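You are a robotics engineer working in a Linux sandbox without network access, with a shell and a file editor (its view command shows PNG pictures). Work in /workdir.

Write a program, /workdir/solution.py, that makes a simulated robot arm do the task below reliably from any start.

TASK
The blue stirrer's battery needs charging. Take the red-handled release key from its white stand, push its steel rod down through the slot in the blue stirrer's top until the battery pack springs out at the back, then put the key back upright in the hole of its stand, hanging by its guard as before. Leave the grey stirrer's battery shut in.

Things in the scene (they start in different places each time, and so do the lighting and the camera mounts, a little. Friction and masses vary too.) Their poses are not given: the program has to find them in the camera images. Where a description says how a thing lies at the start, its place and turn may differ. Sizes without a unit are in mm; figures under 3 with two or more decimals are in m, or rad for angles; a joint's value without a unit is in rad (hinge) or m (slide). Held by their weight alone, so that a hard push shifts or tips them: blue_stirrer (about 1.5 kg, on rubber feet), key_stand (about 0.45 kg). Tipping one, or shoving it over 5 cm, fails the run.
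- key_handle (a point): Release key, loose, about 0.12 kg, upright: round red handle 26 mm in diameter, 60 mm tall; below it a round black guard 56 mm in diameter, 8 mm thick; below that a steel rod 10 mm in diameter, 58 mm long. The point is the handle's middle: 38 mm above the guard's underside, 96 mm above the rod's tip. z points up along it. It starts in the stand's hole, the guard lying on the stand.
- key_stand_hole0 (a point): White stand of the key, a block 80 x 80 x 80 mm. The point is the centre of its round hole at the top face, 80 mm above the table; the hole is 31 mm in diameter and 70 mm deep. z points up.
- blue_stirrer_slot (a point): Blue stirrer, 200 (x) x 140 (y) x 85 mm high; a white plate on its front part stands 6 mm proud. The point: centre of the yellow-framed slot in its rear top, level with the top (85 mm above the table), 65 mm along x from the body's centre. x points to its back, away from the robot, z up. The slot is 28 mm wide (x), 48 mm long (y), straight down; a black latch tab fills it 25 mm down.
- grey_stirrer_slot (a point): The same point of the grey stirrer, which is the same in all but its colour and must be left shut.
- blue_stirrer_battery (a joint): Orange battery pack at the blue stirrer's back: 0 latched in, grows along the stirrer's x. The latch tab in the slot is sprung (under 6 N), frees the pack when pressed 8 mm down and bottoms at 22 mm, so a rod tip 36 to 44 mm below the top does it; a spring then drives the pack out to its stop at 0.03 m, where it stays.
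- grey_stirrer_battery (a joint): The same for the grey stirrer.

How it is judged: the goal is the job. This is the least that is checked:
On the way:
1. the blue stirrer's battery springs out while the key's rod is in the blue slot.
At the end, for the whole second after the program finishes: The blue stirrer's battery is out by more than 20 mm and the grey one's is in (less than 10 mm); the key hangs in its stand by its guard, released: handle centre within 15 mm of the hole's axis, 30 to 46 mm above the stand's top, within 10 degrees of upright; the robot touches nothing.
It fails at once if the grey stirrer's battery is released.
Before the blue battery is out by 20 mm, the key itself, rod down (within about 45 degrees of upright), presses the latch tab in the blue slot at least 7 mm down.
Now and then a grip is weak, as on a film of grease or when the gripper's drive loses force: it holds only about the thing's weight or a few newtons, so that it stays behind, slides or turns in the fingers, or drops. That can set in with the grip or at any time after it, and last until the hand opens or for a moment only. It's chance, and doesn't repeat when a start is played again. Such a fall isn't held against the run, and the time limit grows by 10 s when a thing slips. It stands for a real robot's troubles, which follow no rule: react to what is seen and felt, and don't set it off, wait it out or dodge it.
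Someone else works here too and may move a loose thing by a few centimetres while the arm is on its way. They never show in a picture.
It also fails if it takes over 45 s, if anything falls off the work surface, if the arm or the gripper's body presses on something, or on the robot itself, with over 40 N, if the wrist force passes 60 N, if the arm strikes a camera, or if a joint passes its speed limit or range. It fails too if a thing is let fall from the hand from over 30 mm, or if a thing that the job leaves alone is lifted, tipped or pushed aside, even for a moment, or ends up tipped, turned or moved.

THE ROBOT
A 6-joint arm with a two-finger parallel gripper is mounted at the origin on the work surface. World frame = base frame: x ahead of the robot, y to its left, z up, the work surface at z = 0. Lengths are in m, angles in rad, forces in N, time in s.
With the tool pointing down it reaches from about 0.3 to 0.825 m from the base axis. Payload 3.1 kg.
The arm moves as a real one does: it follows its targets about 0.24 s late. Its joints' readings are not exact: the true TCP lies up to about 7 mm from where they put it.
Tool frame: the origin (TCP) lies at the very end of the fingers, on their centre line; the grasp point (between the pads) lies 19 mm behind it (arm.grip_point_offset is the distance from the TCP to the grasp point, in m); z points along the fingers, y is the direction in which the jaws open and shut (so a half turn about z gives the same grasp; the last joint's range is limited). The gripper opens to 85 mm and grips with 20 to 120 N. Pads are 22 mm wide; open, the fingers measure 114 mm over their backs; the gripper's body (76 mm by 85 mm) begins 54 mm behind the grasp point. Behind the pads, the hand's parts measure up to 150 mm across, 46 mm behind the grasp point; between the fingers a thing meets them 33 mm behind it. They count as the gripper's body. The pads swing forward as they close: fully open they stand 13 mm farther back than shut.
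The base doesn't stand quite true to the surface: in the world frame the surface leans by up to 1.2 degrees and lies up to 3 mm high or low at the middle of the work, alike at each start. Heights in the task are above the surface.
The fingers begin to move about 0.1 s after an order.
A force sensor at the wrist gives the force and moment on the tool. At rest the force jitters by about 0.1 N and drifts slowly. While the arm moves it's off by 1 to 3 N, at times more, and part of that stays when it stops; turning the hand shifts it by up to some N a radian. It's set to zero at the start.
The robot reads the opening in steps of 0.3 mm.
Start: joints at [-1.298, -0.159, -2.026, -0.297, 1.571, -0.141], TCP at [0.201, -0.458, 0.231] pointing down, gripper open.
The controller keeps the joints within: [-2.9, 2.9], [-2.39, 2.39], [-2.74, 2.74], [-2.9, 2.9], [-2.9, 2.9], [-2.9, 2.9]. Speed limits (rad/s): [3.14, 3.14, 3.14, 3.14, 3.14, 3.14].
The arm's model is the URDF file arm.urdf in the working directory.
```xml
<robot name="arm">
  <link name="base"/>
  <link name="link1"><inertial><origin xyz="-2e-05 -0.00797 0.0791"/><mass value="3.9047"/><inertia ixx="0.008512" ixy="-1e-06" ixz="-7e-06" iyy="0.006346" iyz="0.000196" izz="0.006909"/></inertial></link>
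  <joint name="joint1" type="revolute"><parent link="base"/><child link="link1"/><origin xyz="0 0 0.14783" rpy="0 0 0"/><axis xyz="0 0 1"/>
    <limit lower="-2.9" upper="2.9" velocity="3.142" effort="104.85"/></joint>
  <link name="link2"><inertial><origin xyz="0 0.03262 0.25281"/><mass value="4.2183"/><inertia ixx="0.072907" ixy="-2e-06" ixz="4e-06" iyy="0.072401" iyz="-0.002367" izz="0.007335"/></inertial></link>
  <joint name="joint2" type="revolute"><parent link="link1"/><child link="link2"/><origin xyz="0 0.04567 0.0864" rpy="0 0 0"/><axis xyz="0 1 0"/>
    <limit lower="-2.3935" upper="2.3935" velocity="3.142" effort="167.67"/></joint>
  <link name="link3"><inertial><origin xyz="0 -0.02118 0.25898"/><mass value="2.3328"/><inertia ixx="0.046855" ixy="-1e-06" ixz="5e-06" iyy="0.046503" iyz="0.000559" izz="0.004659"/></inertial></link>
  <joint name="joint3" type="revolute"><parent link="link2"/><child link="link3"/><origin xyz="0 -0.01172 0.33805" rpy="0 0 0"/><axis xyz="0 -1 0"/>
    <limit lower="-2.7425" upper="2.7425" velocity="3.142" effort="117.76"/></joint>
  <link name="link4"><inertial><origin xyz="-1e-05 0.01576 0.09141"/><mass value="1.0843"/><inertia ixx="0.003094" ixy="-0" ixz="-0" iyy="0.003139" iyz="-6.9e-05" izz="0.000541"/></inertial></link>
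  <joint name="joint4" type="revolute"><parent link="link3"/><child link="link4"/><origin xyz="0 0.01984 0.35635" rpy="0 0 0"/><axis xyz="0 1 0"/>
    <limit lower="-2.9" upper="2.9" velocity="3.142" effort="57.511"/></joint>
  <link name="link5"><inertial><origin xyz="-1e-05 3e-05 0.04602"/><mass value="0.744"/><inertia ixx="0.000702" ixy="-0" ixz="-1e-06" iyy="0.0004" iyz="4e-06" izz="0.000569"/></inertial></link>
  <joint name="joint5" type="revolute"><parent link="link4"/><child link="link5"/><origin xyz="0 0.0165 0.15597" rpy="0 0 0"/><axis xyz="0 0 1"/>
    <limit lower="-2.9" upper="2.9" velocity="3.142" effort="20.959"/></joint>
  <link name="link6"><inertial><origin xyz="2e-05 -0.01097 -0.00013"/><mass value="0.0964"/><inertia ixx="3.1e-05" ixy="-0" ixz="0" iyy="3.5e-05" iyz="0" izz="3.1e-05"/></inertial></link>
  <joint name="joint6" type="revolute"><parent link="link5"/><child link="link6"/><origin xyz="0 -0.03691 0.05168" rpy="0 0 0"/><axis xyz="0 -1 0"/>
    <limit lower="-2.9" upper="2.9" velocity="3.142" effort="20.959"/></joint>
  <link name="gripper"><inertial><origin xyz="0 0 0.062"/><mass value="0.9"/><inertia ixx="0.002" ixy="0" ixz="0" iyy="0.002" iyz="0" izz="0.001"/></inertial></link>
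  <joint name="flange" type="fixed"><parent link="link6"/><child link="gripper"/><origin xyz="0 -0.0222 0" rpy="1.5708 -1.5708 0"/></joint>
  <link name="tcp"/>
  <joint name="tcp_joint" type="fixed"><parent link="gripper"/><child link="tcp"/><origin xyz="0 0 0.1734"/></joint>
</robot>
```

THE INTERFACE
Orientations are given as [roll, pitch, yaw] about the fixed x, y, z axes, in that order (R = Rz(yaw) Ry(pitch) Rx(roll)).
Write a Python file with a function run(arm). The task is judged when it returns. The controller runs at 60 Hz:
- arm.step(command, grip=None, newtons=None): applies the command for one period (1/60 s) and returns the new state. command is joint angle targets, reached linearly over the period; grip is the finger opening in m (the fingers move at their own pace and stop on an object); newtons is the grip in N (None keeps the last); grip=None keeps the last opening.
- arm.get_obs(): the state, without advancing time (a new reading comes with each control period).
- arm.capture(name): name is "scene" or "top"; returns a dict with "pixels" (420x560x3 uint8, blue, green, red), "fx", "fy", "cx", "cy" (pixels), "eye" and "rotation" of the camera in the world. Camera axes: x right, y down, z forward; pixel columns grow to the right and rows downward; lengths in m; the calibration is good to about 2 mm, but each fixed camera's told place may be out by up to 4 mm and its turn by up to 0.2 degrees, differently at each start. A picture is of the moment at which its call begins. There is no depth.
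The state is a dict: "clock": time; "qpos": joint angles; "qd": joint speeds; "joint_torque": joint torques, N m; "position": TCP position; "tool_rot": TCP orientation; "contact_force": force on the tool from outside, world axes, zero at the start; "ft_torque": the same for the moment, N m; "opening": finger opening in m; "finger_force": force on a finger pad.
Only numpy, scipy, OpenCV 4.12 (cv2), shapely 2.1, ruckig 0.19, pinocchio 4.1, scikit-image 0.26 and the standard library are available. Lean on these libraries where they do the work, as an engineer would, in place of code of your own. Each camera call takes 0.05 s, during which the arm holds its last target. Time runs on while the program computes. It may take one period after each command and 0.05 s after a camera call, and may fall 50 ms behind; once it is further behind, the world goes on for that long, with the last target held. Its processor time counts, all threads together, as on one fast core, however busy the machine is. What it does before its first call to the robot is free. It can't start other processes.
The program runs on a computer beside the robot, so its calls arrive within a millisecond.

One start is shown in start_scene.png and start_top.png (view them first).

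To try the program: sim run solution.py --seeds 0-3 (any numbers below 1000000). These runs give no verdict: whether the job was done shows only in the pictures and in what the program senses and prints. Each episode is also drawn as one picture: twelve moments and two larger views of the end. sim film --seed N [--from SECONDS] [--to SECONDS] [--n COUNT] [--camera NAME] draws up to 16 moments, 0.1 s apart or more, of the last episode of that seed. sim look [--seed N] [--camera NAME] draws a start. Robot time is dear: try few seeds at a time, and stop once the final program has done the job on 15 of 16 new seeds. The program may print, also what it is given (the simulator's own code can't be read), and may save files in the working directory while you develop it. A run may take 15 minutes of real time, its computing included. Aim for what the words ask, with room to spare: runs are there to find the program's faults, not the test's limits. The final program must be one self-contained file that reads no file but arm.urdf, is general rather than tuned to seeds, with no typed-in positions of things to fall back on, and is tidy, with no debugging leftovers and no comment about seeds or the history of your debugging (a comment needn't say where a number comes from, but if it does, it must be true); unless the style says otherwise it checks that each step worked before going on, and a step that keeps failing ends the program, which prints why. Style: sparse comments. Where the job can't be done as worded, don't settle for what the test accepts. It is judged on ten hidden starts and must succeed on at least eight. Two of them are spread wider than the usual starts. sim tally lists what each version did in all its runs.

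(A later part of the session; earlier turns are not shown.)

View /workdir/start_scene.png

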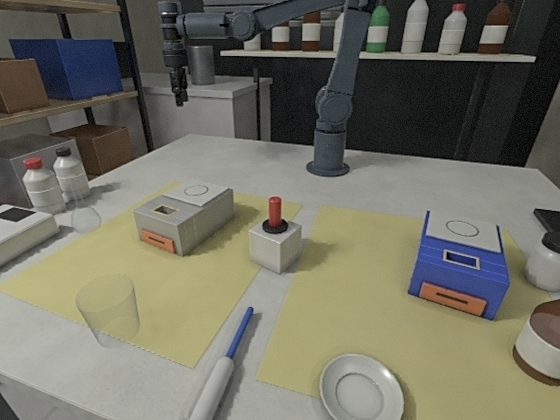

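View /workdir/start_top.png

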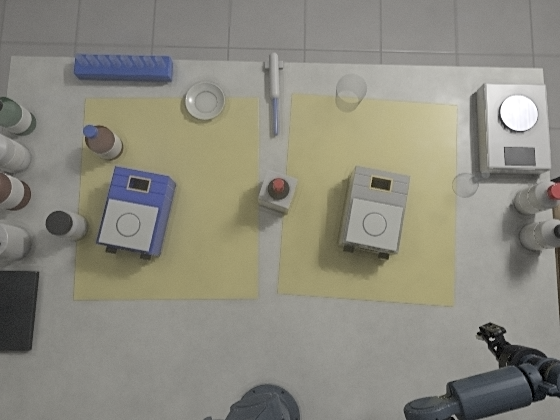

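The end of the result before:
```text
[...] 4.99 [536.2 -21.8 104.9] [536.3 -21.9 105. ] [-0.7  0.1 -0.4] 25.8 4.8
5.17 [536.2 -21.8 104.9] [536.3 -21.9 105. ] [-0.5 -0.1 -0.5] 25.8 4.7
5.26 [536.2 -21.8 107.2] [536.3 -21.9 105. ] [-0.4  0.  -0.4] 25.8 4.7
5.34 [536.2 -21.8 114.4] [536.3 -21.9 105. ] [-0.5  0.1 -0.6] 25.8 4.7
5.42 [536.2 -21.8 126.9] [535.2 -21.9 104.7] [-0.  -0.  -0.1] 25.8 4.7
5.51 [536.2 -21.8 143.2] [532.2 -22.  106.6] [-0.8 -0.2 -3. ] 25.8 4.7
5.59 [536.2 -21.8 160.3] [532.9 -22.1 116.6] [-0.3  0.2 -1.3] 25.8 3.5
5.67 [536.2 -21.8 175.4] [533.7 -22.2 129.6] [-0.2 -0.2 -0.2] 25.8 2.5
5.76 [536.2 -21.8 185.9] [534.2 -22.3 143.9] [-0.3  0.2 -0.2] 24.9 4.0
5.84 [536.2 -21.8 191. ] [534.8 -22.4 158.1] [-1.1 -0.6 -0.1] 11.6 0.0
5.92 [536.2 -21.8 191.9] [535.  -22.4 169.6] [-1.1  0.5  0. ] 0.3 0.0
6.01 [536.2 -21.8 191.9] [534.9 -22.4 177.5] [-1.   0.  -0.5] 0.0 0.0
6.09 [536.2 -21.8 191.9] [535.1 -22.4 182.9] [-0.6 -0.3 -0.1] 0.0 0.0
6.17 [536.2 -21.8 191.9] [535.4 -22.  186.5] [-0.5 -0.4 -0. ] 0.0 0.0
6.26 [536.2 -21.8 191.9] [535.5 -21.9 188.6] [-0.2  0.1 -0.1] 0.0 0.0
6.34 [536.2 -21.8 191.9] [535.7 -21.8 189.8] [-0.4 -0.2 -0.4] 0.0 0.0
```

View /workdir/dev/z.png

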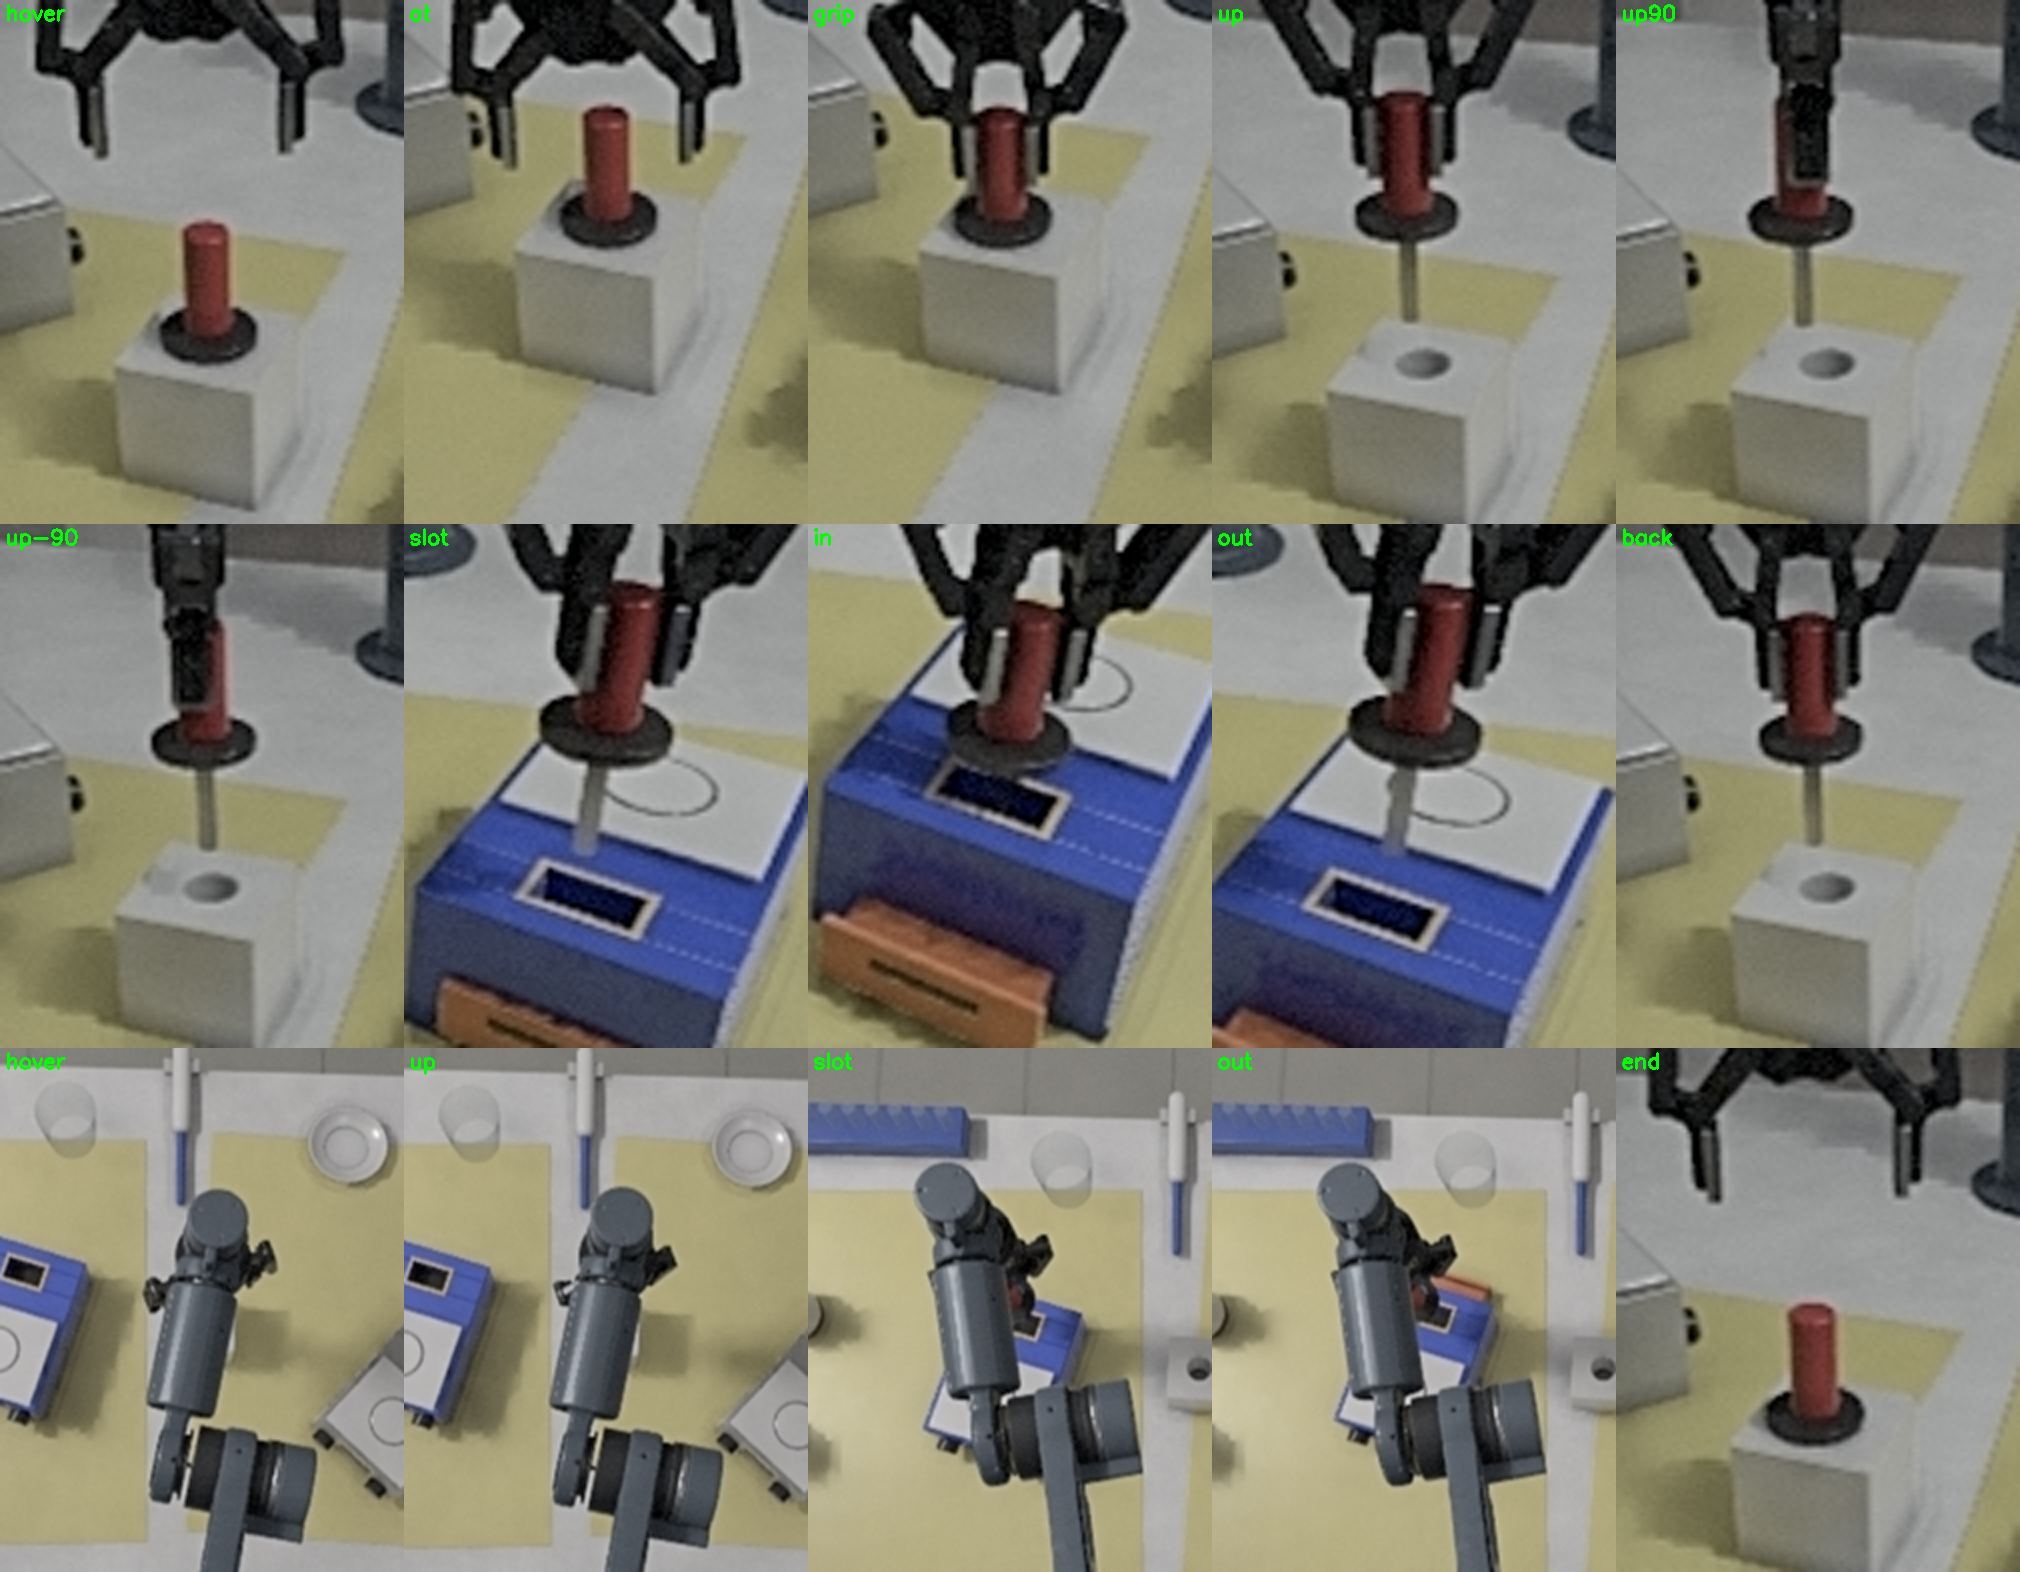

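```bash
cd /workdir; cat > solution.py <<'E'
"""Release the blue stirrer's battery with the key, then hang the key back in its stand.

Places are kept in the scene camera's idea of the world; the top camera and the arm are
registered to it. A key pose is (centre of the guard's underside, axis from rod to handle).
"""
from dataclasses import dataclass
from itertools import product

import cv2
import numpy as np
import pinocchio as pin
import ruckig
from scipy.optimize import differential_evolution, least_squares
from scipy.spatial.transform import Rotation

cv2.setNumThreads(1)

DT = 1 / 60
UP = np.array([0.0, 0.0, 1.0])

ROD_LENGTH, HANDLE_MIDDLE, HANDLE_WIDTH = 0.058, 0.038, 0.026
STAND_HEIGHT, HOLE_RADIUS = 0.080, 0.0155
STIRRER_HEIGHT, SLOT_FROM_CENTRE = 0.085, 0.065
LATCH_DEPTH, PRESS_DEPTH = 0.025, 0.041

OPEN, GRIP_FORCE, PAD_CENTRE = 0.085, 70.0, 0.019
HOVER = 0.025
JAW_VIEW_ANGLE = np.radians(35)
TRIES = 4


class Failure(Exception):
    """The job cannot go on."""


class Setback(Exception):
    """A step went wrong and may be tried again."""


def unit(v):
    return v / np.linalg.norm(v, axis=-1, keepdims=True)


def turn(axis, angle):
    return pin.exp3(np.asarray(axis, float) * angle)


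def angle_between(a, b):
    return np.arccos(np.clip(a @ b, -1, 1))


def maximise(score, low, high, samples):
    """Global maximum of a score that takes one candidate per row."""
    pool = np.random.default_rng(0).uniform(low, high, (samples, len(low)))
    best = pool[np.argsort(-score(pool))[:40]]
    fit = differential_evolution(lambda x: -score(x.T), list(zip(low, high)), init=best, seed=0,
                                 maxiter=8 * len(low), tol=1e-3, recombination=0.9, polish=False,
                                 mutation=(0.3, 0.8), vectorized=True, updating="deferred")
    return fit.x, -fit.fun


# ---------------------------------------------------------------- vision

class View:
    def __init__(self, shot, shift=0.0):
        self.pixels = shot["pixels"].astype(np.float32)
        self.eye = np.asarray(shot["eye"]) + shift
        lens = np.array([[shot["fx"], 0, shot["cx"]], [0, shot["fy"], shot["cy"]], [0, 0, 1]])
        self.matrix = lens @ Rotation.from_euler("xyz", shot["rotation"]).as_matrix().T
        b, g, r = cv2.split(self.pixels)
        self.grey = cv2.cvtColor(self.pixels, cv2.COLOR_BGR2GRAY)
        self.red = np.clip((r - g - 1.5 * np.maximum(g - b, 0) - 4) / (0.4 * r + 8), 0, 1)

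    def project(self, points):
        h = (points - self.eye) @ self.matrix.T
        return h[..., :2] / h[..., 2:]

    def at_height(self, pixel, z):
        ray = np.linalg.solve(self.matrix, [*pixel, 1])
        return self.eye + ray * (z - self.eye[2]) / ray[2]

    def level_patch(self, centre, reach):
        """The level plane through centre at 1 mm a pixel; columns run along x, rows along y."""
        corner = centre - [reach / 1000, reach / 1000, 0]
        warp = self.matrix @ np.column_stack([[0.001, 0, 0], [0, 0.001, 0], corner - self.eye])
        return cv2.warpPerspective(self.pixels, warp, (2 * reach + 1,) * 2,
                                   flags=cv2.INTER_LINEAR | cv2.WARP_INVERSE_MAP,
                                   borderMode=cv2.BORDER_REPLICATE)


def sample(image, pixels):
    return cv2.remap(image, pixels.astype(np.float32), None, cv2.INTER_LINEAR,
                     borderMode=cv2.BORDER_REPLICATE)


def blobs(mask, least_area):
    _, _, stats, centres = cv2.connectedComponentsWithStats(mask.astype(np.uint8))
    return centres[1:][stats[1:, cv2.CC_STAT_AREA] >= least_area]


def across(image, loops, step):
    """Values just inside and just outside loops that run anticlockwise in the picture."""
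    tangent = np.roll(loops, -1, axis=1) - np.roll(loops, 1, axis=1)
    outward = tangent[..., ::-1] * [-step, step] / (np.hypot(*tangent.T).T[..., None] + 1e-9)
    return sample(image, loops - outward), sample(image, loops + outward)


def darker_inside(view, loops):
    inside, outside = across(view.grey, loops, 0.8)
    return (outside - inside) / (outside + inside + 40)


def cylinder_outline(radius, bottom, top, on_arc, on_side):
    """Silhouette points as (sideways, along the axis, towards the camera)."""
    arc = np.linspace(0, np.pi, on_arc)
    half = [(radius, h, 0) for h in np.linspace(bottom, top, on_side + 2)[1:-1]]
    half = np.array(half + [(radius * np.cos(t), top, -radius * np.sin(t)) for t in arc])
    return np.vstack([half, [0, bottom + top, 0] - half])


KEY_OUTLINES = (cylinder_outline(0.013, 0.008, 0.068, 7, 7),
                cylinder_outline(0.028, 0.0, 0.008, 16, 0),
                cylinder_outline(0.005, -ROD_LENGTH, -0.012, 3, 9))


def key_score(view, origins, axes):
    sight = unit(view.eye - origins)
    axes = np.broadcast_to(axes, origins.shape)
    side = unit(np.cross(axes, sight))
    near = np.cross(side, axes) * np.sign(np.sum(axes * sight, axis=1, keepdims=True))
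    basis = np.stack([side, axes, near], axis=1)
    handle, guard, rod = (view.project(origins[:, None] + part @ basis) for part in KEY_OUTLINES)
    inside, outside = across(view.red, handle, 1.5)
    return (0.6 * (inside - outside).mean(axis=1) + 1.5 * darker_inside(view, guard).mean(axis=1)
            + 0.2 * np.tanh(6 * abs(darker_inside(view, rod))).mean(axis=1))


def find_upright_key(view, near, reach):
    """(origin, score) of an upright key at the height of near."""
    def origins(x):
        return near + x @ np.eye(2, 3)
    x, score = maximise(lambda x: key_score(view, origins(x), UP), [-reach] * 2, [reach] * 2, 500)
    return origins(x), score


def slot_template(yaw, surround):
    x, y = np.meshgrid(*[np.arange(-36.0, 37)] * 2)
    c, s = np.cos(yaw), np.sin(yaw)
    outside = np.maximum(abs(c * x + s * y) - 14, abs(c * y - s * x) - 24)
    dark, frame = (40, 25, 25), (140, 170, 175)
    return np.dstack([np.interp(outside, [-1, 1, 3, 5], levels)
                      for levels in zip(dark, frame, frame, surround)]).astype(np.float32)


BLUE, GREY = (170, 90, 75), (125, 130, 130)


def find_slot(view, near, reach, yaws, colour):
    """(centre, yaw, score) of a slot within reach (mm) of near and at its height."""
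    patch = view.level_patch(near, reach + 36)
    found = []
    for yaw in yaws:
        match = cv2.matchTemplate(patch, slot_template(yaw, colour), cv2.TM_CCOEFF_NORMED)
        _, score, _, (column, row) = cv2.minMaxLoc(match)
        found.append((near + np.array([column - reach, row - reach, 0]) / 1000, yaw, score))
    return max(found, key=lambda f: f[2])


def track_slot(view, near, yaw, reach, colour):
    centre, yaw, _ = find_slot(view, near, reach, yaw + np.radians([-12, 0, 12]), colour)
    return find_slot(view, centre, 5, yaw + np.radians(np.arange(-8, 9, 2)), colour)


def find_hole(view, near, reach):
    """(centre, score) of a dark disc in a plain bright face, at the height of near."""
    t = np.linspace(0, 2 * np.pi, 24, endpoint=False)
    ring = np.column_stack([np.cos(t), np.sin(t), 0 * t])

    def score(x):
        centres = (near + x @ np.eye(2, 3))[:, None]
        rim = darker_inside(view, view.project(centres + HOLE_RADIUS * ring))
        core, face = (sample(view.grey, view.project(centres + k * HOLE_RADIUS * ring))
                      for k in (0.55, 1.4))
        depth = (face - core) / (face + core + 40)
        return (np.tanh(8 * rim).mean(axis=1) + 0.5 * np.tanh(8 * depth).mean(axis=1)
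                - face.std(axis=1) / (face.mean(axis=1) + 1))

    x, best = maximise(score, [-reach] * 2, [reach] * 2, 1500)
    return near + [*x, 0], best


def find_hand_offset(view, hand, opening):
    """(offset across the line of sight, score) of the fingertips from where the joints put them."""
    tip = -pad_setback(opening)
    loops, lower = [], []
    for side in (-1, 1):
        corners = np.array(list(product((-0.011, 0.011), side * (opening / 2 + np.array([0, 0.013])),
                                        (tip, tip - 0.035))))
        pixels = view.project(corners @ hand.rotation.T + hand.translation).astype(np.float32)
        hull = cv2.convexHull(pixels, clockwise=True)[:, 0]
        hull = np.vstack([hull, hull[:1]])
        length = np.r_[0, np.cumsum(np.linalg.norm(np.diff(hull, axis=0), axis=1))]
        even = np.linspace(0, length[-1], 48, endpoint=False)
        loop = np.column_stack([np.interp(even, length, c) for c in hull.T])
        loops.append(loop)
        lower.append(loop[:, 1] > np.percentile(loop[:, 1], 45))
    sight = unit(hand.translation - view.eye)
    sideways = unit(np.cross(sight, UP))
    plane = np.array([sideways, np.cross(sideways, sight)])

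    def score(x):
        shift = (view.project(hand.translation + x @ plane) - view.project(hand.translation))[:, None]
        return np.mean([np.tanh(4 * darker_inside(view, loop + shift))[:, low].mean(axis=1)
                        for loop, low in zip(loops, lower)], axis=0)

    x, best = maximise(score, [-0.014] * 2, [0.014] * 2, 300)
    return x @ plane, best


@dataclass
class Stirrer:
    slot: np.ndarray
    yaw: float

    def point(self, local):
        return self.slot + np.asarray(local) @ turn(UP, self.yaw).T

    def battery_out(self, view):
        """Whether orange shows where only an ejected pack can be."""
        from_behind = (view.eye - self.slot) @ turn(UP, self.yaw)[:, 0] > 0.07
        z = (0.012 if from_behind else 0.036) - STIRRER_HEIGHT
        probes = self.point([(0.064, y, z) for y in np.linspace(-0.035, 0.035, 15)])
        b, g, r = sample(view.pixels, view.project(probes)[None])[0].T
        return np.mean((r > 1.25 * g) & (r > 1.5 * b) & (g > 1.05 * b)) > 0.35


class Bench:
    """Where things are, kept up to date from the cameras."""

    def __init__(self, arm):
        self.arm = arm
        self.top_shift = np.zeros(3)
        top, scene = self.look("top"), self.look("scene")
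        key = self._spot_key(top, scene)
        b, g, r = cv2.split(top.pixels)
        blueness = (b > 1.3 * r) & (b - r > 25)
        blue, blue_yaw = self._spot_slot(top, scene, blueness, BLUE)
        grey, grey_yaw = self._spot_slot(top, scene, ~blueness, GREY)
        if key is None or blue is None:
            raise Failure("cannot see the " + ("key" if key is None else "blue stirrer's slot"))
        places = self._register(top, scene, [p for p in (key, blue, grey) if p is not None])
        self.hole = places[0]
        self.stirrers = [Stirrer(*s) for s in zip(places[1:], (blue_yaw, grey_yaw))]
        self.blue = self.stirrers[0]
        self.eye = scene.eye
        self.stand_yaw = self._stand_yaw(zip((top, scene), key))

    def look(self, camera):
        return View(self.arm.capture(camera), self.top_shift if camera == "top" else 0.0)

    @staticmethod
    def _spot_key(top, scene):
        found = [(0.4, None)]
        for pixel in blobs(top.red > 0.5, 25):
            guess = top.at_height(pixel, STAND_HEIGHT + 0.05) - 0.05 * UP
            if np.hypot(*guess[:2]) < 0.85:
                above, score = find_upright_key(top, guess, 0.015)
                aside, other = find_upright_key(scene, above, 0.03)
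                found.append((min(score, other), (above, aside)))
        return max(found, key=lambda f: f[0])[1]

    @staticmethod
    def _spot_slot(top, scene, body, colour):
        dark = top.grey < 0.65 * cv2.morphologyEx(top.grey, cv2.MORPH_CLOSE, np.ones((19, 19)))
        dark = cv2.erode(dark.astype(np.uint8), np.ones((5, 5))) > 0
        amid_body = cv2.blur(body.astype(np.float32), (31, 31)) > (0.3 if colour == BLUE else 0.9)
        found = [(0.5, None, 0.0)]
        for pixel in blobs(dark & amid_body, 25):
            guess = top.at_height(pixel, STIRRER_HEIGHT)
            if not 0.3 < np.hypot(*guess[:2]) < 0.9:
                continue
            above, yaw, score = find_slot(top, guess, 20, np.radians(np.arange(-75, 76, 25)), colour)
            if score > 0.5:
                above, yaw, score = track_slot(top, above, yaw, 5, colour)
                aside, _, other = find_slot(scene, above, 30, [yaw], colour)
                found.append(((score + other) / 2, (above, aside), yaw))
        return max(found, key=lambda f: f[0])[1:]

    def _register(self, top, scene, sightings):
        """Fit the surface's plane and the top camera's shift so that both cameras agree."""
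        above, aside = np.swapaxes(sightings, 0, 1)

        def places(x):
            xy = x[5:].reshape(-1, 2)
            return np.column_stack([xy, above[:, 2] + x[2] + (xy - above[0, :2]) @ x[3:5]])

        def misfit(x):
            pixels = np.r_[top.project(places(x) - [*x[:2], 0]) - top.project(above),
                           scene.project(places(x)) - scene.project(aside)]
            return np.r_[pixels.ravel() / 0.35, x[:5] / [0.004, 0.004, 0.003, 0.012, 0.012]]

        x = least_squares(misfit, np.r_[np.zeros(5), above[:, :2].ravel()], loss="soft_l1",
                          f_scale=2, x_scale=0.001).x
        self.top_shift = np.array([*x[:2], 0])
        self.surface = np.r_[x[3:5], x[2] - above[0, :2] @ x[3:5]]
        return places(x)

    @staticmethod
    def _stand_yaw(sightings):
        yaws = np.radians(np.arange(0, 90, 2))
        edge = np.array([(0.04, y, 0) for y in np.linspace(-0.036, 0.036, 10)])
        squares = np.array([np.vstack([edge @ turn(UP, yaw + k * np.pi / 2).T for k in range(4)])
                            for yaw in yaws])
        score = sum(np.tanh(10 * abs(darker_inside(view, view.project(centre + squares)))).mean(axis=1)
                    for view, centre in sightings)
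        return yaws[np.argmax(score)]

    def clearance(self, points):
        """Signed distance from points to the surface, the stand and the stirrers."""
        boxes = [(self.hole - 0.04 * UP, self.stand_yaw, (0.04, 0.04, 0.04))]
        for s in self.stirrers:
            boxes += [(s.point([-SLOT_FROM_CENTRE, 0, -0.0425]), s.yaw, (0.1, 0.07, 0.0425)),
                      (s.point([-0.11, 0, -0.04]), s.yaw, (0.07, 0.062, 0.046)),  # plate and knobs
                      (s.point([0.05, 0, -0.063]), s.yaw, (0.02, 0.05, 0.02))]  # battery
        nearest = points[..., 2] - points[..., :2] @ self.surface[:2] - self.surface[2]
        for centre, yaw, half in boxes:
            x, y, z = np.moveaxis(abs((points - centre) @ turn(UP, yaw)) - half, -1, 0)
            outside = np.sqrt(sum(np.maximum(d, 0) ** 2 for d in (x, y, z)))
            nearest = np.minimum(nearest, outside + np.minimum(np.maximum(np.maximum(x, y), z), 0))
        return nearest

    def update_slot(self, view):
        slot, yaw, score = track_slot(view, self.blue.slot, self.blue.yaw, 70, BLUE)
        if score > 0.5:
            self.blue.slot, self.blue.yaw = slot, yaw
        return score > 0.5

    def update_hole(self, view):
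        hole, score = find_hole(view, self.hole, 0.06)
        if score > 0.5:
            self.hole = hole
        return score > 0.5

    def key_in_stand(self, view, reach=0.06):
        origin, score = find_upright_key(view, self.hole, reach)
        return origin if score > 0.5 else None

    def find_fallen_key(self):
        """Pose of the key however it lies, or None."""
        views = self.look("top"), self.look("scene")
        self.update_slot(views[0])
        self.update_hole(views[0])

        def pose(x):
            tilt, heading = x[..., 3], x[..., 4]
            axes = np.stack([np.sin(tilt) * np.cos(heading), np.sin(tilt) * np.sin(heading),
                             np.cos(tilt)], axis=-1)
            return view.eye + ray * (x[..., 2:3] - view.eye[2]) + x[..., :2] @ np.eye(2, 3) \
                - HANDLE_MIDDLE * axes, axes

        def score(x):
            origins, axes = pose(x)
            downward = unit(axes * axes[:, 2:] - UP + 1e-6)
            gap = abs(self.clearance(origins + 0.004 * axes + 0.028 * downward))
            return sum(key_score(v, origins, axes) for v in views) - 10 * np.clip(gap, 0.004, 0.025)

        found = [(0.5, None)]
        for view in views:
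            for pixel in blobs(view.red > 0.5, 25):
                low = view.at_height(pixel, 0.05)
                if np.linalg.norm(low - (self.hole + self.blue.slot) / 2) < 0.42:
                    ray = (low - view.eye) / (low - view.eye)[2]
                    x, best = maximise(score, [-0.012, -0.012, 0.005, 0, -4], [0.012, 0.012, 0.17, 2.4, 4], 6000)
                    found.append((best, pose(x)))
        return max(found, key=lambda f: f[0])[1]


# ---------------------------------------------------------------- motion

def pad_setback(opening):
    """How far the fingertips stand behind the TCP as their links swing outward."""
    return 0.057 - np.sqrt(0.057 ** 2 - (opening / 2 - 0.006) ** 2)


def shifted(hand, offset):
    return pin.SE3(hand.rotation, hand.translation + offset)


class Robot:
    def __init__(self, arm, model):
        self.arm, self.model, self.data = arm, model, model.createData()
        self.tcp = model.getFrameId("tcp")
        self.state = arm.get_obs()
        self.home = self.target = np.array(self.state["qpos"])
        self.offset = np.zeros(3)
        self.gripping = False

    def forward(self, q):
        pin.framesForwardKinematics(self.model, self.data, q)
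        return shifted(self.data.oMf[self.tcp], self.offset)

    def inverse(self, hand, q):
        for _ in range(40):
            now = self.forward(q)
            error = np.r_[hand.translation - now.translation, pin.log3(hand.rotation @ now.rotation.T)]
            if np.linalg.norm(error) < 1e-5:
                return q if np.all(abs(q) < self.model.upperPositionLimit - 0.04) else None
            jacobian = pin.computeFrameJacobian(self.model, self.data, q, self.tcp, pin.LOCAL_WORLD_ALIGNED)
            step = np.linalg.solve(jacobian.T @ jacobian + 1e-6 * np.eye(6), jacobian.T @ error)
            q = q + step / max(1, 2 * abs(step).max())
        return None

    def posture(self, hand):
        """Elbow-up joint angles for a hand pose, clear of singularities, or None."""
        bearing = np.arctan2(hand.translation[1], hand.translation[0])
        q = np.r_[bearing, self.home[1:5], 0.0]
        twist = self.forward(q).rotation.T @ hand.rotation
        q[5] = np.arctan2(twist[1, 0] - twist[0, 1], twist[0, 0] + twist[1, 1])
        q = self.inverse(hand, q)
        return q if q is not None and q[2] < -0.3 and np.sin(q[4]) > 0.3 and abs(q[5]) < 2.7 else None

    def wrist_points(self, q):
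        self.forward(q)
        return np.linspace(self.data.oMi[4].translation, self.data.oMi[6].translation, 4)

    def hand(self):
        self.state = self.arm.get_obs()
        return self.forward(np.array(self.state["qpos"]))

    def aim(self):
        return self.forward(self.target)

    def holds_key(self):
        return self.gripping and abs(self.state["opening"] - HANDLE_WIDTH) < 0.005

    def grip_is_weak(self):
        return self.state["finger_force"] < 0.4 * GRIP_FORCE

    def tick(self, **grip):
        self.state = self.arm.step(self.target, **grip)

    def wait(self, seconds):
        for _ in range(round(seconds / DT)):
            self.tick()

    @staticmethod
    def progress(speed, acceleration):
        """Jerk-limited steps from 0 to 1, one a period."""
        wish, path = ruckig.InputParameter(1), ruckig.Trajectory(1)
        wish.current_position, wish.target_position = [0.0], [1.0]
        wish.max_velocity, wish.max_acceleration, wish.max_jerk = [speed], [acceleration], [8 * acceleration]
        ruckig.Ruckig(1).calculate(wish, path)
        return [path.at_time(min(t, path.duration))[0][0] for t in np.arange(DT, path.duration + DT, DT)]

    def follow(self, targets, force, settle):
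        """Play joint targets. Stop and return False if the wrist force changes by more than force."""
        calm = np.array(self.state["contact_force"])
        felt = np.zeros(3)
        for n, self.target in enumerate(targets + targets[-1:] * round(settle / DT)):
            self.tick()
            felt += 0.5 * (self.state["contact_force"] - calm - felt)
            if np.linalg.norm(felt) > force:
                self.halt()
                return False
            if n >= len(targets) and abs(self.target - self.state["qpos"]).max() < 0.003:
                break
        return True

    def halt(self):
        here = np.array(self.state["qpos"])
        steps = int(abs(here - self.target).max() / (2 * DT)) + 1
        for self.target in np.linspace(self.target, here, steps + 1)[1:]:
            self.tick()
        self.wait(0.25)

    def line(self, goal, speed=0.35, force=25.0, settle=0.6):
        start = self.aim()
        shift, spin = goal.translation - start.translation, pin.log3(goal.rotation @ start.rotation.T)
        length = max(np.linalg.norm(shift), 0.25 * np.linalg.norm(spin), 1e-4)
        targets = [self.target]
        for s in self.progress(speed / length, 1.0 / length):
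            q = self.inverse(pin.SE3(pin.exp3(s * spin) @ start.rotation, start.translation + s * shift),
                             targets[-1])
            if q is None:
                raise Setback("a move is out of the arm's reach")
            steps = int(abs(q - targets[-1]).max() / (2.2 * DT)) + 1
            targets += list(np.linspace(targets[-1], q, steps + 1)[1:])
        return self.follow(targets[1:], force, settle)

    def swing(self, goal, settle=0.7):
        change = goal - self.target
        length = max(abs(change * [1.5, 1.5, 1.2, 1, 1, 0.9]).max(), 1e-4)
        targets = [self.target + s * change for s in self.progress(1.9 / length, 4.5 / length)]
        if not self.follow(targets, 25.0, settle):
            raise Setback("the arm met something on its way")

    def rise_to(self, z):
        aim = self.aim()
        if aim.translation[2] < z - 0.002:
            self.line(shifted(aim, (z - aim.translation[2]) * UP), force=40.0, settle=0)

    def open(self, width=OPEN):
        self.gripping = False
        for _ in range(60):
            self.tick(grip=width)
            if self.state["opening"] > width - 0.004:
                break

    def close(self):
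        """Shut the fingers; True if they hold the handle firmly."""
        self.gripping = True
        openings = []
        while len(openings) < 14 or (np.ptp(openings[-6:]) > 0.0005 and len(openings) < 90):
            self.tick(grip=0.0, newtons=GRIP_FORCE)
            openings.append(self.state["opening"])
        return self.holds_key() and not self.grip_is_weak()


def hand_spheres(opening):
    """Rows of (x, y, z, radius) in the tool frame that stand in for the gripper."""
    pad, tip = opening / 2, -pad_setback(opening)
    finger = [(x, y, z, 0) for x in (-0.011, 0.011) for y, z in ((0.013, 0), (0.026, 0), (pad + 0.013, tip))]
    finger += [(0, pad + 0.006, tip - 0.025, 0.011), (0, pad + 0.015, tip - 0.052, 0.018),
               (0, 0.044 + pad / 4, -0.08, 0.018), (0, 0.045, -0.105, 0.02)]
    body = [(0, 0, z, 0.043) for z in (-0.11, -0.14, -0.17)]
    return np.vstack([finger, np.array(finger) * [1, -1, 1, 1], body])


# ---------------------------------------------------------------- the job

class Job:
    def __init__(self, arm, model):
        self.robot = Robot(arm, model)
        self.bench = Bench(arm)
        self.held = None  # the key's pose in the tool frame
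        self.key_astray = False
        self.battery_out = False
        self.presses = 0

    def run(self):
        setbacks = []
        while True:
            try:
                if self.held is None:
                    self.pick_up() if self.key_astray else self.take_from_stand()
                if self.wants_press() and not self.key_astray:
                    self.press_latch()
                self.hang_up()
                if not self.wants_press():
                    break
            except Setback as setback:
                print(f"{self.robot.state['clock']:.1f} s: {setback}")
                setbacks.append(str(setback))
                if setbacks.count(str(setback)) > TRIES:
                    raise Failure(f"{setback}, again and again") from None
        if not self.battery_out:
            raise Failure("the battery was not seen to come out; the key is back in its stand")

    def wants_press(self):
        return not self.battery_out and self.presses < TRIES

    def key_pose(self, hand):
        return hand.act(self.held[0]), hand.rotation @ self.held[1]

    def note_grasp(self, hand, origin, axis):
        flat = np.array([1.0, 0.0, 1.0])
        self.held = hand.actInv(origin) * flat, unit(hand.rotation.T @ axis * flat)

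    def carrying(self, rotation, tip):
        """The hand pose near rotation that holds the key upright with its rod's end at tip."""
        origin, axis = self.held
        rotation = pin.Quaternion.FromTwoVectors(rotation @ axis, UP).matrix() @ rotation
        return pin.SE3(rotation, tip + ROD_LENGTH * UP - rotation @ origin)

    def facing_camera(self, place):
        """Downward hand rotations in which the scene camera sees the plane between the jaws."""
        sight = self.bench.eye - place
        bearing = np.arctan2(sight[1], sight[0])
        return [turn(UP, bearing + quarter + skew) @ np.diag([1.0, -1.0, -1.0])
                for quarter in (-np.pi / 2, np.pi / 2) for skew in (-JAW_VIEW_ANGLE, JAW_VIEW_ANGLE)]

    def wrist_room(self, q):
        return self.bench.clearance(self.robot.wrist_points(q)).min() - 0.06

    def nearest_pose(self, hands, descent):
        options = [(hand, self.robot.posture(hand)) for hand in hands]
        options = [(hand, q) for hand, q in options if q is not None and self.wrist_room(q) > descent]
        if not options:
            raise Failure("the arm cannot reach the place")
        return min(options, key=lambda o: np.linalg.norm((o[1] - self.robot.target) * [1, 1, 1, 1, 1, 0.5]))

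    def travel(self, hand, q):
        """Go straight to a pose above the things, or by a higher way if the hand must turn far."""
        robot = self.robot
        if abs(q - robot.target)[3:].max() > 1.2:
            robot.rise_to(0.24)
            above = robot.posture(shifted(hand, max(0.24 - hand.translation[2], 0) * UP))
            robot.swing(q if above is None else above, settle=0)
        if not robot.line(hand, speed=0.5, force=14.0):
            robot.rise_to(robot.aim().translation[2] + 0.03)
            raise Setback("the hand met something on its way")

    def lose_key(self, why):
        self.held, self.key_astray = None, True
        self.robot.open(0.06)
        raise Setback(why)

    def inspect_key(self):
        """Measure the key in the plane between the jaws; return the view and how far its tip slid."""
        if not self.robot.holds_key():
            self.lose_key("the key slipped out of the hand")
        hand, view = self.robot.hand(), self.bench.look("scene")
        origin, axis = self.held
        crosswise = np.cross([0, 1, 0], axis)

        def pose(x):
            axes = np.cos(x[..., 2:]) * axis + np.sin(x[..., 2:]) * crosswise
            return origin + HANDLE_MIDDLE * (axis - axes) + x[..., :1] * crosswise + x[..., 1:2] * axes, axes

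        def score(x):
            origins, axes = pose(x)
            return key_score(view, origins @ hand.rotation.T + hand.translation, axes @ hand.rotation.T)

        span = np.array([0.005, 0.005, 0.06])
        x, best = maximise(score, -span, span, 100)
        if best < 0.6 or np.any(abs(x) > 0.8 * span):
            x, best = max((x, best), maximise(score, [-0.014, -0.05, -0.9], [0.014, 0.03, 0.9], 2500),
                          key=lambda f: f[1])
        if not self.robot.holds_key():
            self.lose_key("the key slipped out of the hand")
        if best < 0.3:
            raise Setback("cannot see the key in the hand")
        self.held = pose(x)
        return view, np.linalg.norm(self.held[0] - origin - ROD_LENGTH * (self.held[1] - axis))

    def take_from_stand(self):
        robot, bench = self.robot, self.bench
        grasp_height, approach = (HANDLE_MIDDLE - PAD_CENTRE + 0.002) * UP, 0.065 * UP
        above = bench.hole + grasp_height + approach
        hover, q = self.nearest_pose([pin.SE3(r, above) for r in self.facing_camera(above)], approach[2])
        robot.tick(grip=OPEN)
        self.travel(hover, q)
        robot.open()
        hand, view = robot.hand(), bench.look("scene")
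        offset, score = find_hand_offset(view, hand, robot.state["opening"])
        if score > 0.35:
            robot.offset = robot.offset + offset
        origin = bench.key_in_stand(view)
        if origin is None:
            self.lose_key("the key is not in its stand")
        bench.hole = origin
        grasp = pin.SE3(hover.rotation, origin + grasp_height)
        robot.line(shifted(grasp, approach), settle=0)
        arrived = robot.line(grasp, speed=0.09, force=7.0)
        seen = bench.key_in_stand(bench.look("scene")) if arrived else None
        if seen is None or np.linalg.norm(seen - origin) > 0.005:
            robot.line(shifted(grasp, approach), force=40.0)
            raise Setback("the key was not where the hand came down")
        firm = robot.close() or self.regrip()
        hand, seen = robot.hand(), bench.key_in_stand(bench.look("scene"), 0.016)
        if not firm:
            robot.open()
            robot.line(shifted(grasp, approach))
            raise Setback("no firm grip on the key")
        if seen is not None:
            # The jaws have centred the key, which shows the hand's offset along the line of sight.
            sight, jaws = unit(hand.translation - bench.eye), hand.rotation[:, 1]
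            robot.offset = robot.offset + sight * ((seen - hand.translation) @ jaws) / (sight @ jaws)
            origin = seen
        self.note_grasp(robot.hand(), origin, UP)
        robot.line(shifted(robot.aim(), (ROD_LENGTH + HOVER + 0.005) * UP), settle=0.25)
        view, slid = self.inspect_key()
        bench.update_slot(view)
        if slid > 0.006 or robot.grip_is_weak():
            self.key_astray = True
            raise Setback("the key is slipping; it goes back for a new grip")

    def regrip(self):
        """Let go of the supported key for an instant and grip it afresh."""
        self.robot.open(HANDLE_WIDTH + 0.008)
        return self.robot.close()

    def bring_over(self, place, update):
        """Hold the rod's tip over place(), looking until both agree; return how far the key slid."""
        robot = self.robot
        if not robot.holds_key():
            self.lose_key("the key slipped out of the hand")
        tip = place() + (HOVER + 0.005) * UP
        origin, axis = self.key_pose(robot.aim())
        robot.rise_to(robot.aim().translation[2] + (tip - origin + ROD_LENGTH * axis)[2] - 0.008)
        hands = [self.carrying(rotation, tip) for rotation in self.facing_camera(tip)]
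        self.travel(*self.nearest_pose(hands, HOVER + ROD_LENGTH))
        most = 0.0
        for _ in range(TRIES):
            view, slid = self.inspect_key()
            most = max(most, slid)
            if not update(view):
                robot.rise_to(robot.aim().translation[2] + 0.02)
                robot.wait(0.3)
                continue
            origin, axis = self.key_pose(robot.hand())
            miss = np.linalg.norm((origin - ROD_LENGTH * axis - place())[:2])
            aligned = miss < 0.008 and angle_between(axis, UP) < 0.1
            robot.line(self.carrying(robot.aim().rotation, place() + (0.015 if aligned else HOVER) * UP),
                       force=10.0, settle=0 if aligned else 0.5)
            if aligned:
                return most
        raise Setback("cannot line the rod up with the opening")

    def lower_tip(self, place, depth, speed, force):
        """Guarded move of the rod's tip to depth below place; return the depth reached."""
        self.robot.line(self.carrying(self.robot.aim().rotation, place - depth * UP), speed, force, 0.4)
        origin, axis = self.key_pose(self.robot.hand())
        return (place - origin + ROD_LENGTH * axis)[2]

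    def press_latch(self):
        robot, bench = self.robot, self.bench
        slid = self.bring_over(lambda: bench.blue.slot, bench.update_slot)
        depth = self.lower_tip(bench.blue.slot, PRESS_DEPTH, 0.05, 10.0)
        view, pushed = self.inspect_key()
        self.presses += 1
        self.battery_out = bench.blue.battery_out(view)
        if depth > LATCH_DEPTH and (max(slid, pushed) > 0.006 or robot.grip_is_weak()):
            print("the key is slipping; gripping it afresh on the latch")
            self.lower_tip(bench.blue.slot, LATCH_DEPTH + 0.002, 0.08, 12.0)
            self.regrip()
            self.inspect_key()
        origin, axis = self.key_pose(robot.aim())
        lift = (bench.blue.slot - origin + ROD_LENGTH * axis)[2] + HOVER + 0.005
        robot.line(shifted(robot.aim(), lift * UP), force=40.0, settle=0.15)
        if not self.battery_out:
            view = bench.look("scene")
            bench.update_slot(view)
            self.battery_out = bench.blue.battery_out(view) or bench.blue.battery_out(bench.look("top"))
        if not self.battery_out:
            raise Setback(f"the battery stayed in with the rod {1000 * depth:.0f} mm down")

    def hang_up(self):
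        robot, bench = self.robot, self.bench
        self.bring_over(lambda: bench.hole, bench.update_hole)
        self.lower_tip(bench.hole, ROD_LENGTH + 0.003, 0.055, 5.0)
        self.inspect_key()
        origin, axis = self.key_pose(robot.hand())
        if (origin - bench.hole)[2] > 0.008:
            raise Setback("the key did not go down into the stand")
        robot.open(0.06)
        self.held, self.key_astray = None, False
        robot.line(shifted(robot.aim(), 0.075 * UP), settle=0.25)
        seen = bench.key_in_stand(bench.look("scene"))
        if seen is None or np.linalg.norm(seen - bench.hole) > 0.013:
            self.lose_key("the key does not hang in its stand")

    def plan_pick_up(self, origin, axis):
        """(hand pose, opening, joints before the approach) for a key that leans or lies."""
        level = unit(np.cross(axis, UP) + [1e-6, 0, 0])
        options = []
        for roll, slant, along, depth, opening in product(
                np.radians(np.arange(-180, 180, 15)), np.radians([0, 20, 40, 55, 68]),
                (0.04, 0.052), (PAD_CENTRE, 0.01), (0.065, 0.046)):
            jaws = turn(axis, roll) @ level
            fingers = turn(jaws, slant) @ -axis
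            if fingers[2] > -0.5:
                continue
            rotation = np.column_stack([turn(jaws, np.pi / 2) @ fingers, jaws, fingers])
            tcp = origin + along * axis + depth * fingers
            spheres = hand_spheres(opening)
            points = tcp + spheres[:, :3] @ rotation.T - np.multiply.outer([0, 0.025, 0.05], fingers)[:, None]
            cost = 0.003 * (slant + fingers[2]) + 0.1 * (along - depth - opening)
            options.append((points, spheres[:, 3], cost, rotation, tcp, opening))
        points, radii, costs = (np.array(column) for column in list(zip(*options))[:3])
        room = (self.bench.clearance(points) - radii[:, None]).min(axis=(1, 2))
        for n in np.argsort(costs - np.minimum(room, 0.008)):
            if room[n] < 0.001:
                continue
            rotation, tcp, opening = options[n][3:]
            plans = []
            for flip in (1, -1):
                grasp = pin.SE3(rotation * [flip, flip, 1], tcp)
                before = shifted(grasp, -0.06 * rotation[:, 2])
                high = shifted(before, max(0.2 - before.translation[2], 0) * UP)
                q, q_high = self.robot.posture(grasp), self.robot.posture(high)
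                if q is not None and q_high is not None and self.wrist_room(q) > 0.01:
                    plans.append((q_high, before, grasp, opening))
            if plans:
                return min(plans, key=lambda plan: abs(plan[0][5]))
        raise Setback("the hand cannot get at the key where it lies")

    def pick_up(self):
        """Find a key that left the hand and, unless it is back in its stand, take it up."""
        robot, bench = self.robot, self.bench
        robot.rise_to(0.2)
        robot.wait(0.3)
        if bench.key_in_stand(bench.look("scene"), 0.013) is not None:
            self.key_astray = False
            return self.take_from_stand()
        robot.rise_to(0.23)
        robot.swing(robot.home, settle=0)
        pose = bench.find_fallen_key()
        if pose is None:
            raise Setback("cannot find the key")
        q, before, grasp, opening = self.plan_pick_up(*pose)
        robot.tick(grip=opening)
        robot.swing(q, settle=0)
        if robot.line(before, speed=0.15, force=10.0, settle=0.2):
            if not robot.line(grasp, speed=0.06, force=6.0):
                robot.line(shifted(robot.aim(), -0.005 * grasp.rotation[:, 2]))
            if np.linalg.norm(robot.hand().translation - grasp.translation) < 0.014:
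                if robot.close() or self.regrip():
                    self.note_grasp(robot.hand(), *pose)
        if self.held is None:
            robot.open(opening)
            robot.line(before, force=40.0, settle=0)
            raise Setback("missed the fallen key")
        robot.rise_to(0.24)


def run(arm):
    model = pin.buildModelFromUrdf("arm.urdf")
    try:
        Job(arm, model).run()
        print("done: the blue battery is out and the key hangs in its stand")
    except Failure as failure:
        print(f"stopped: {failure}")
E
cat > dev/t1.py <<'E'
import sys,glob,pickle,os,time;sys.path.insert(0,'.')
import solution as S,numpy as np
np.set_printoptions(precision=1,suppress=True,linewidth=200)
class A:
    def __init__(s,d):s.d=d
    def capture(s,n):return s.d[n][0]
for f in sorted(glob.glob('dev/cap_*.pkl'),key=os.path.getmtime):
    d=pickle.load(open(f,'rb'));t=time.time();b=S.Bench(A(d));t=time.time()-t
    v=b.look('scene');tp=b.look('top');t1=time.time();k=S.find_upright_key(v,b.hole,.06);t1=time.time()-t1
    t2=time.time();fk=b.find_fallen_key();t2=time.time()-t2
    print(b.hole*1e3,b.blue.slot*1e3,b.stirrers[-1].slot*1e3,b.top_shift[:2]*1e3,b.surface*1e3,(k[0]-b.hole)[:2]*1e3,'%.2f %.2f'%(k[1],S.find_upright_key(tp,b.hole,.06)[1]),round(np.degrees(b.stand_yaw)),int(b.blue.battery_out(v)),int(b.blue.battery_out(tp)),'%.2f %.3f %.2f'%(t,t1,t2),(fk[0]-k[0])*1e3,round(np.degrees(np.arccos(fk[1][2]))))
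L,X=pickle.load(open('dev/ex_0.326.pkl','rb'))
b=S.Bench(A({'top':[X['0'][0]],'scene':[X['0'][1]]}))
for n,(t,s,o) in X.items():
    v=S.View(s);b.update_slot(v);h=S.find_hole(v,b.hole,.06);k=S.find_upright_key(v,b.hole,.06)
    print(n,b.blue.slot*1e3,b.blue.battery_out(v),b.blue.battery_out(S.View(t,b.top_shift)),(h[0]-b.hole)*1e3,round(h[1],2),(k[0]-b.hole)*1e3,round(k[1],2))
E
OMP_NUM_THREADS=1 python dev/t1.py
```

```text
[461.1  54.6  78.1] [ 658.2 -178.9   82.5] [528.4 327.6  81.3] [ 4.5 -8.2] [-8.2 -4.6  2.1] [-13.5  17.8] 0.73 0.81 82 0 0 0.66 0.022 0.55 [ 0.2  0.  -1.7] 5
[540.8 100.6  83.6] [600.5 267.5  88. ] [ 523.1 -239.3   89.9] [-2.9 -1.6] [ 0.2 -3.8  3.9] [-6.8 10.8] 0.45 0.85 10 0 0 0.49 0.025 0.59 [ 0.5  0.7 -0.3] 3
[564.3 -46.   75.5] [623.5 197.7  80.3] [ 517.5 -340.2   80.7] [-8.3  4. ] [-0.2 -0.5 -4.4] [ 6.1 15.4] 0.59 0.85 86 0 0 0.54 0.024 0.53 [-0.9 -1.6 -2.1] 3
[525.4 -35.3  78. ] [ 541. -239.   85.] [655.5 112.6  82.7] [0.9 3.5] [ 7.5 -8.8 -6.2] [10.3 14.8] 0.73 0.88 88 0 0 0.66 0.025 0.56 [-1.5 -0.5 -0.8] 1
[538.8  65.3  81.6] [ 665.  -238.9   87.3] [601.2 348.2  85.1] [ 3.8 -0.7] [-5.5 -4.3  4.9] [-6.6 18.2] 0.67 0.85 82 0 0 0.50 0.021 0.50 [ 0.8 -1.1 -1.3] 7
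[539.   68.9  79.3] [488.2 264.6  84.1] [ 586.9 -165.6   84.6] [ 2.1 -0.1] [ 0.4 -1.1 -0.8] [-0.1 -0. ] 0.42 0.62 72 0 0 0.47 0.022 0.27 [ 1.1  0.2 -0.5] 2
[520.9  47.1  80.8] [ 548.2 -193.4   87.8] [614.8 299.6  83.6] [-1.6  4. ] [-2.2 -8.1  2.4] [11.6  2. ] 0.73 0.91 82 0 0 0.65 0.027 0.48 [ 0.3  0.3 -1.3] 5
[479.9 -50.6  84.7] [698.6 106.4  87.9] [ 581.7 -273.    90. ] [ 2.5 -1.4] [-5.4 -3.9  7.1] [-1.5 -0.9] 0.46 0.78 84 0 0 0.61 0.012 0.23 [1.  1.  1.9] 4
Traceback (most recent call last):
  File "/workdir/dev/t1.py", line 8, in <module>
    d=pickle.load(open(f,'rb'));t=time.time();b=S.Bench(A(d));t=time.time()-t
                                                ~~~~~~~^^^^^^
  File "/workdir/solution.py", line 250, in __init__
    raise Failure("cannot see the " + ("key" if key is None else "blue stirrer's slot"))
solution.Failure: cannot see the key
```

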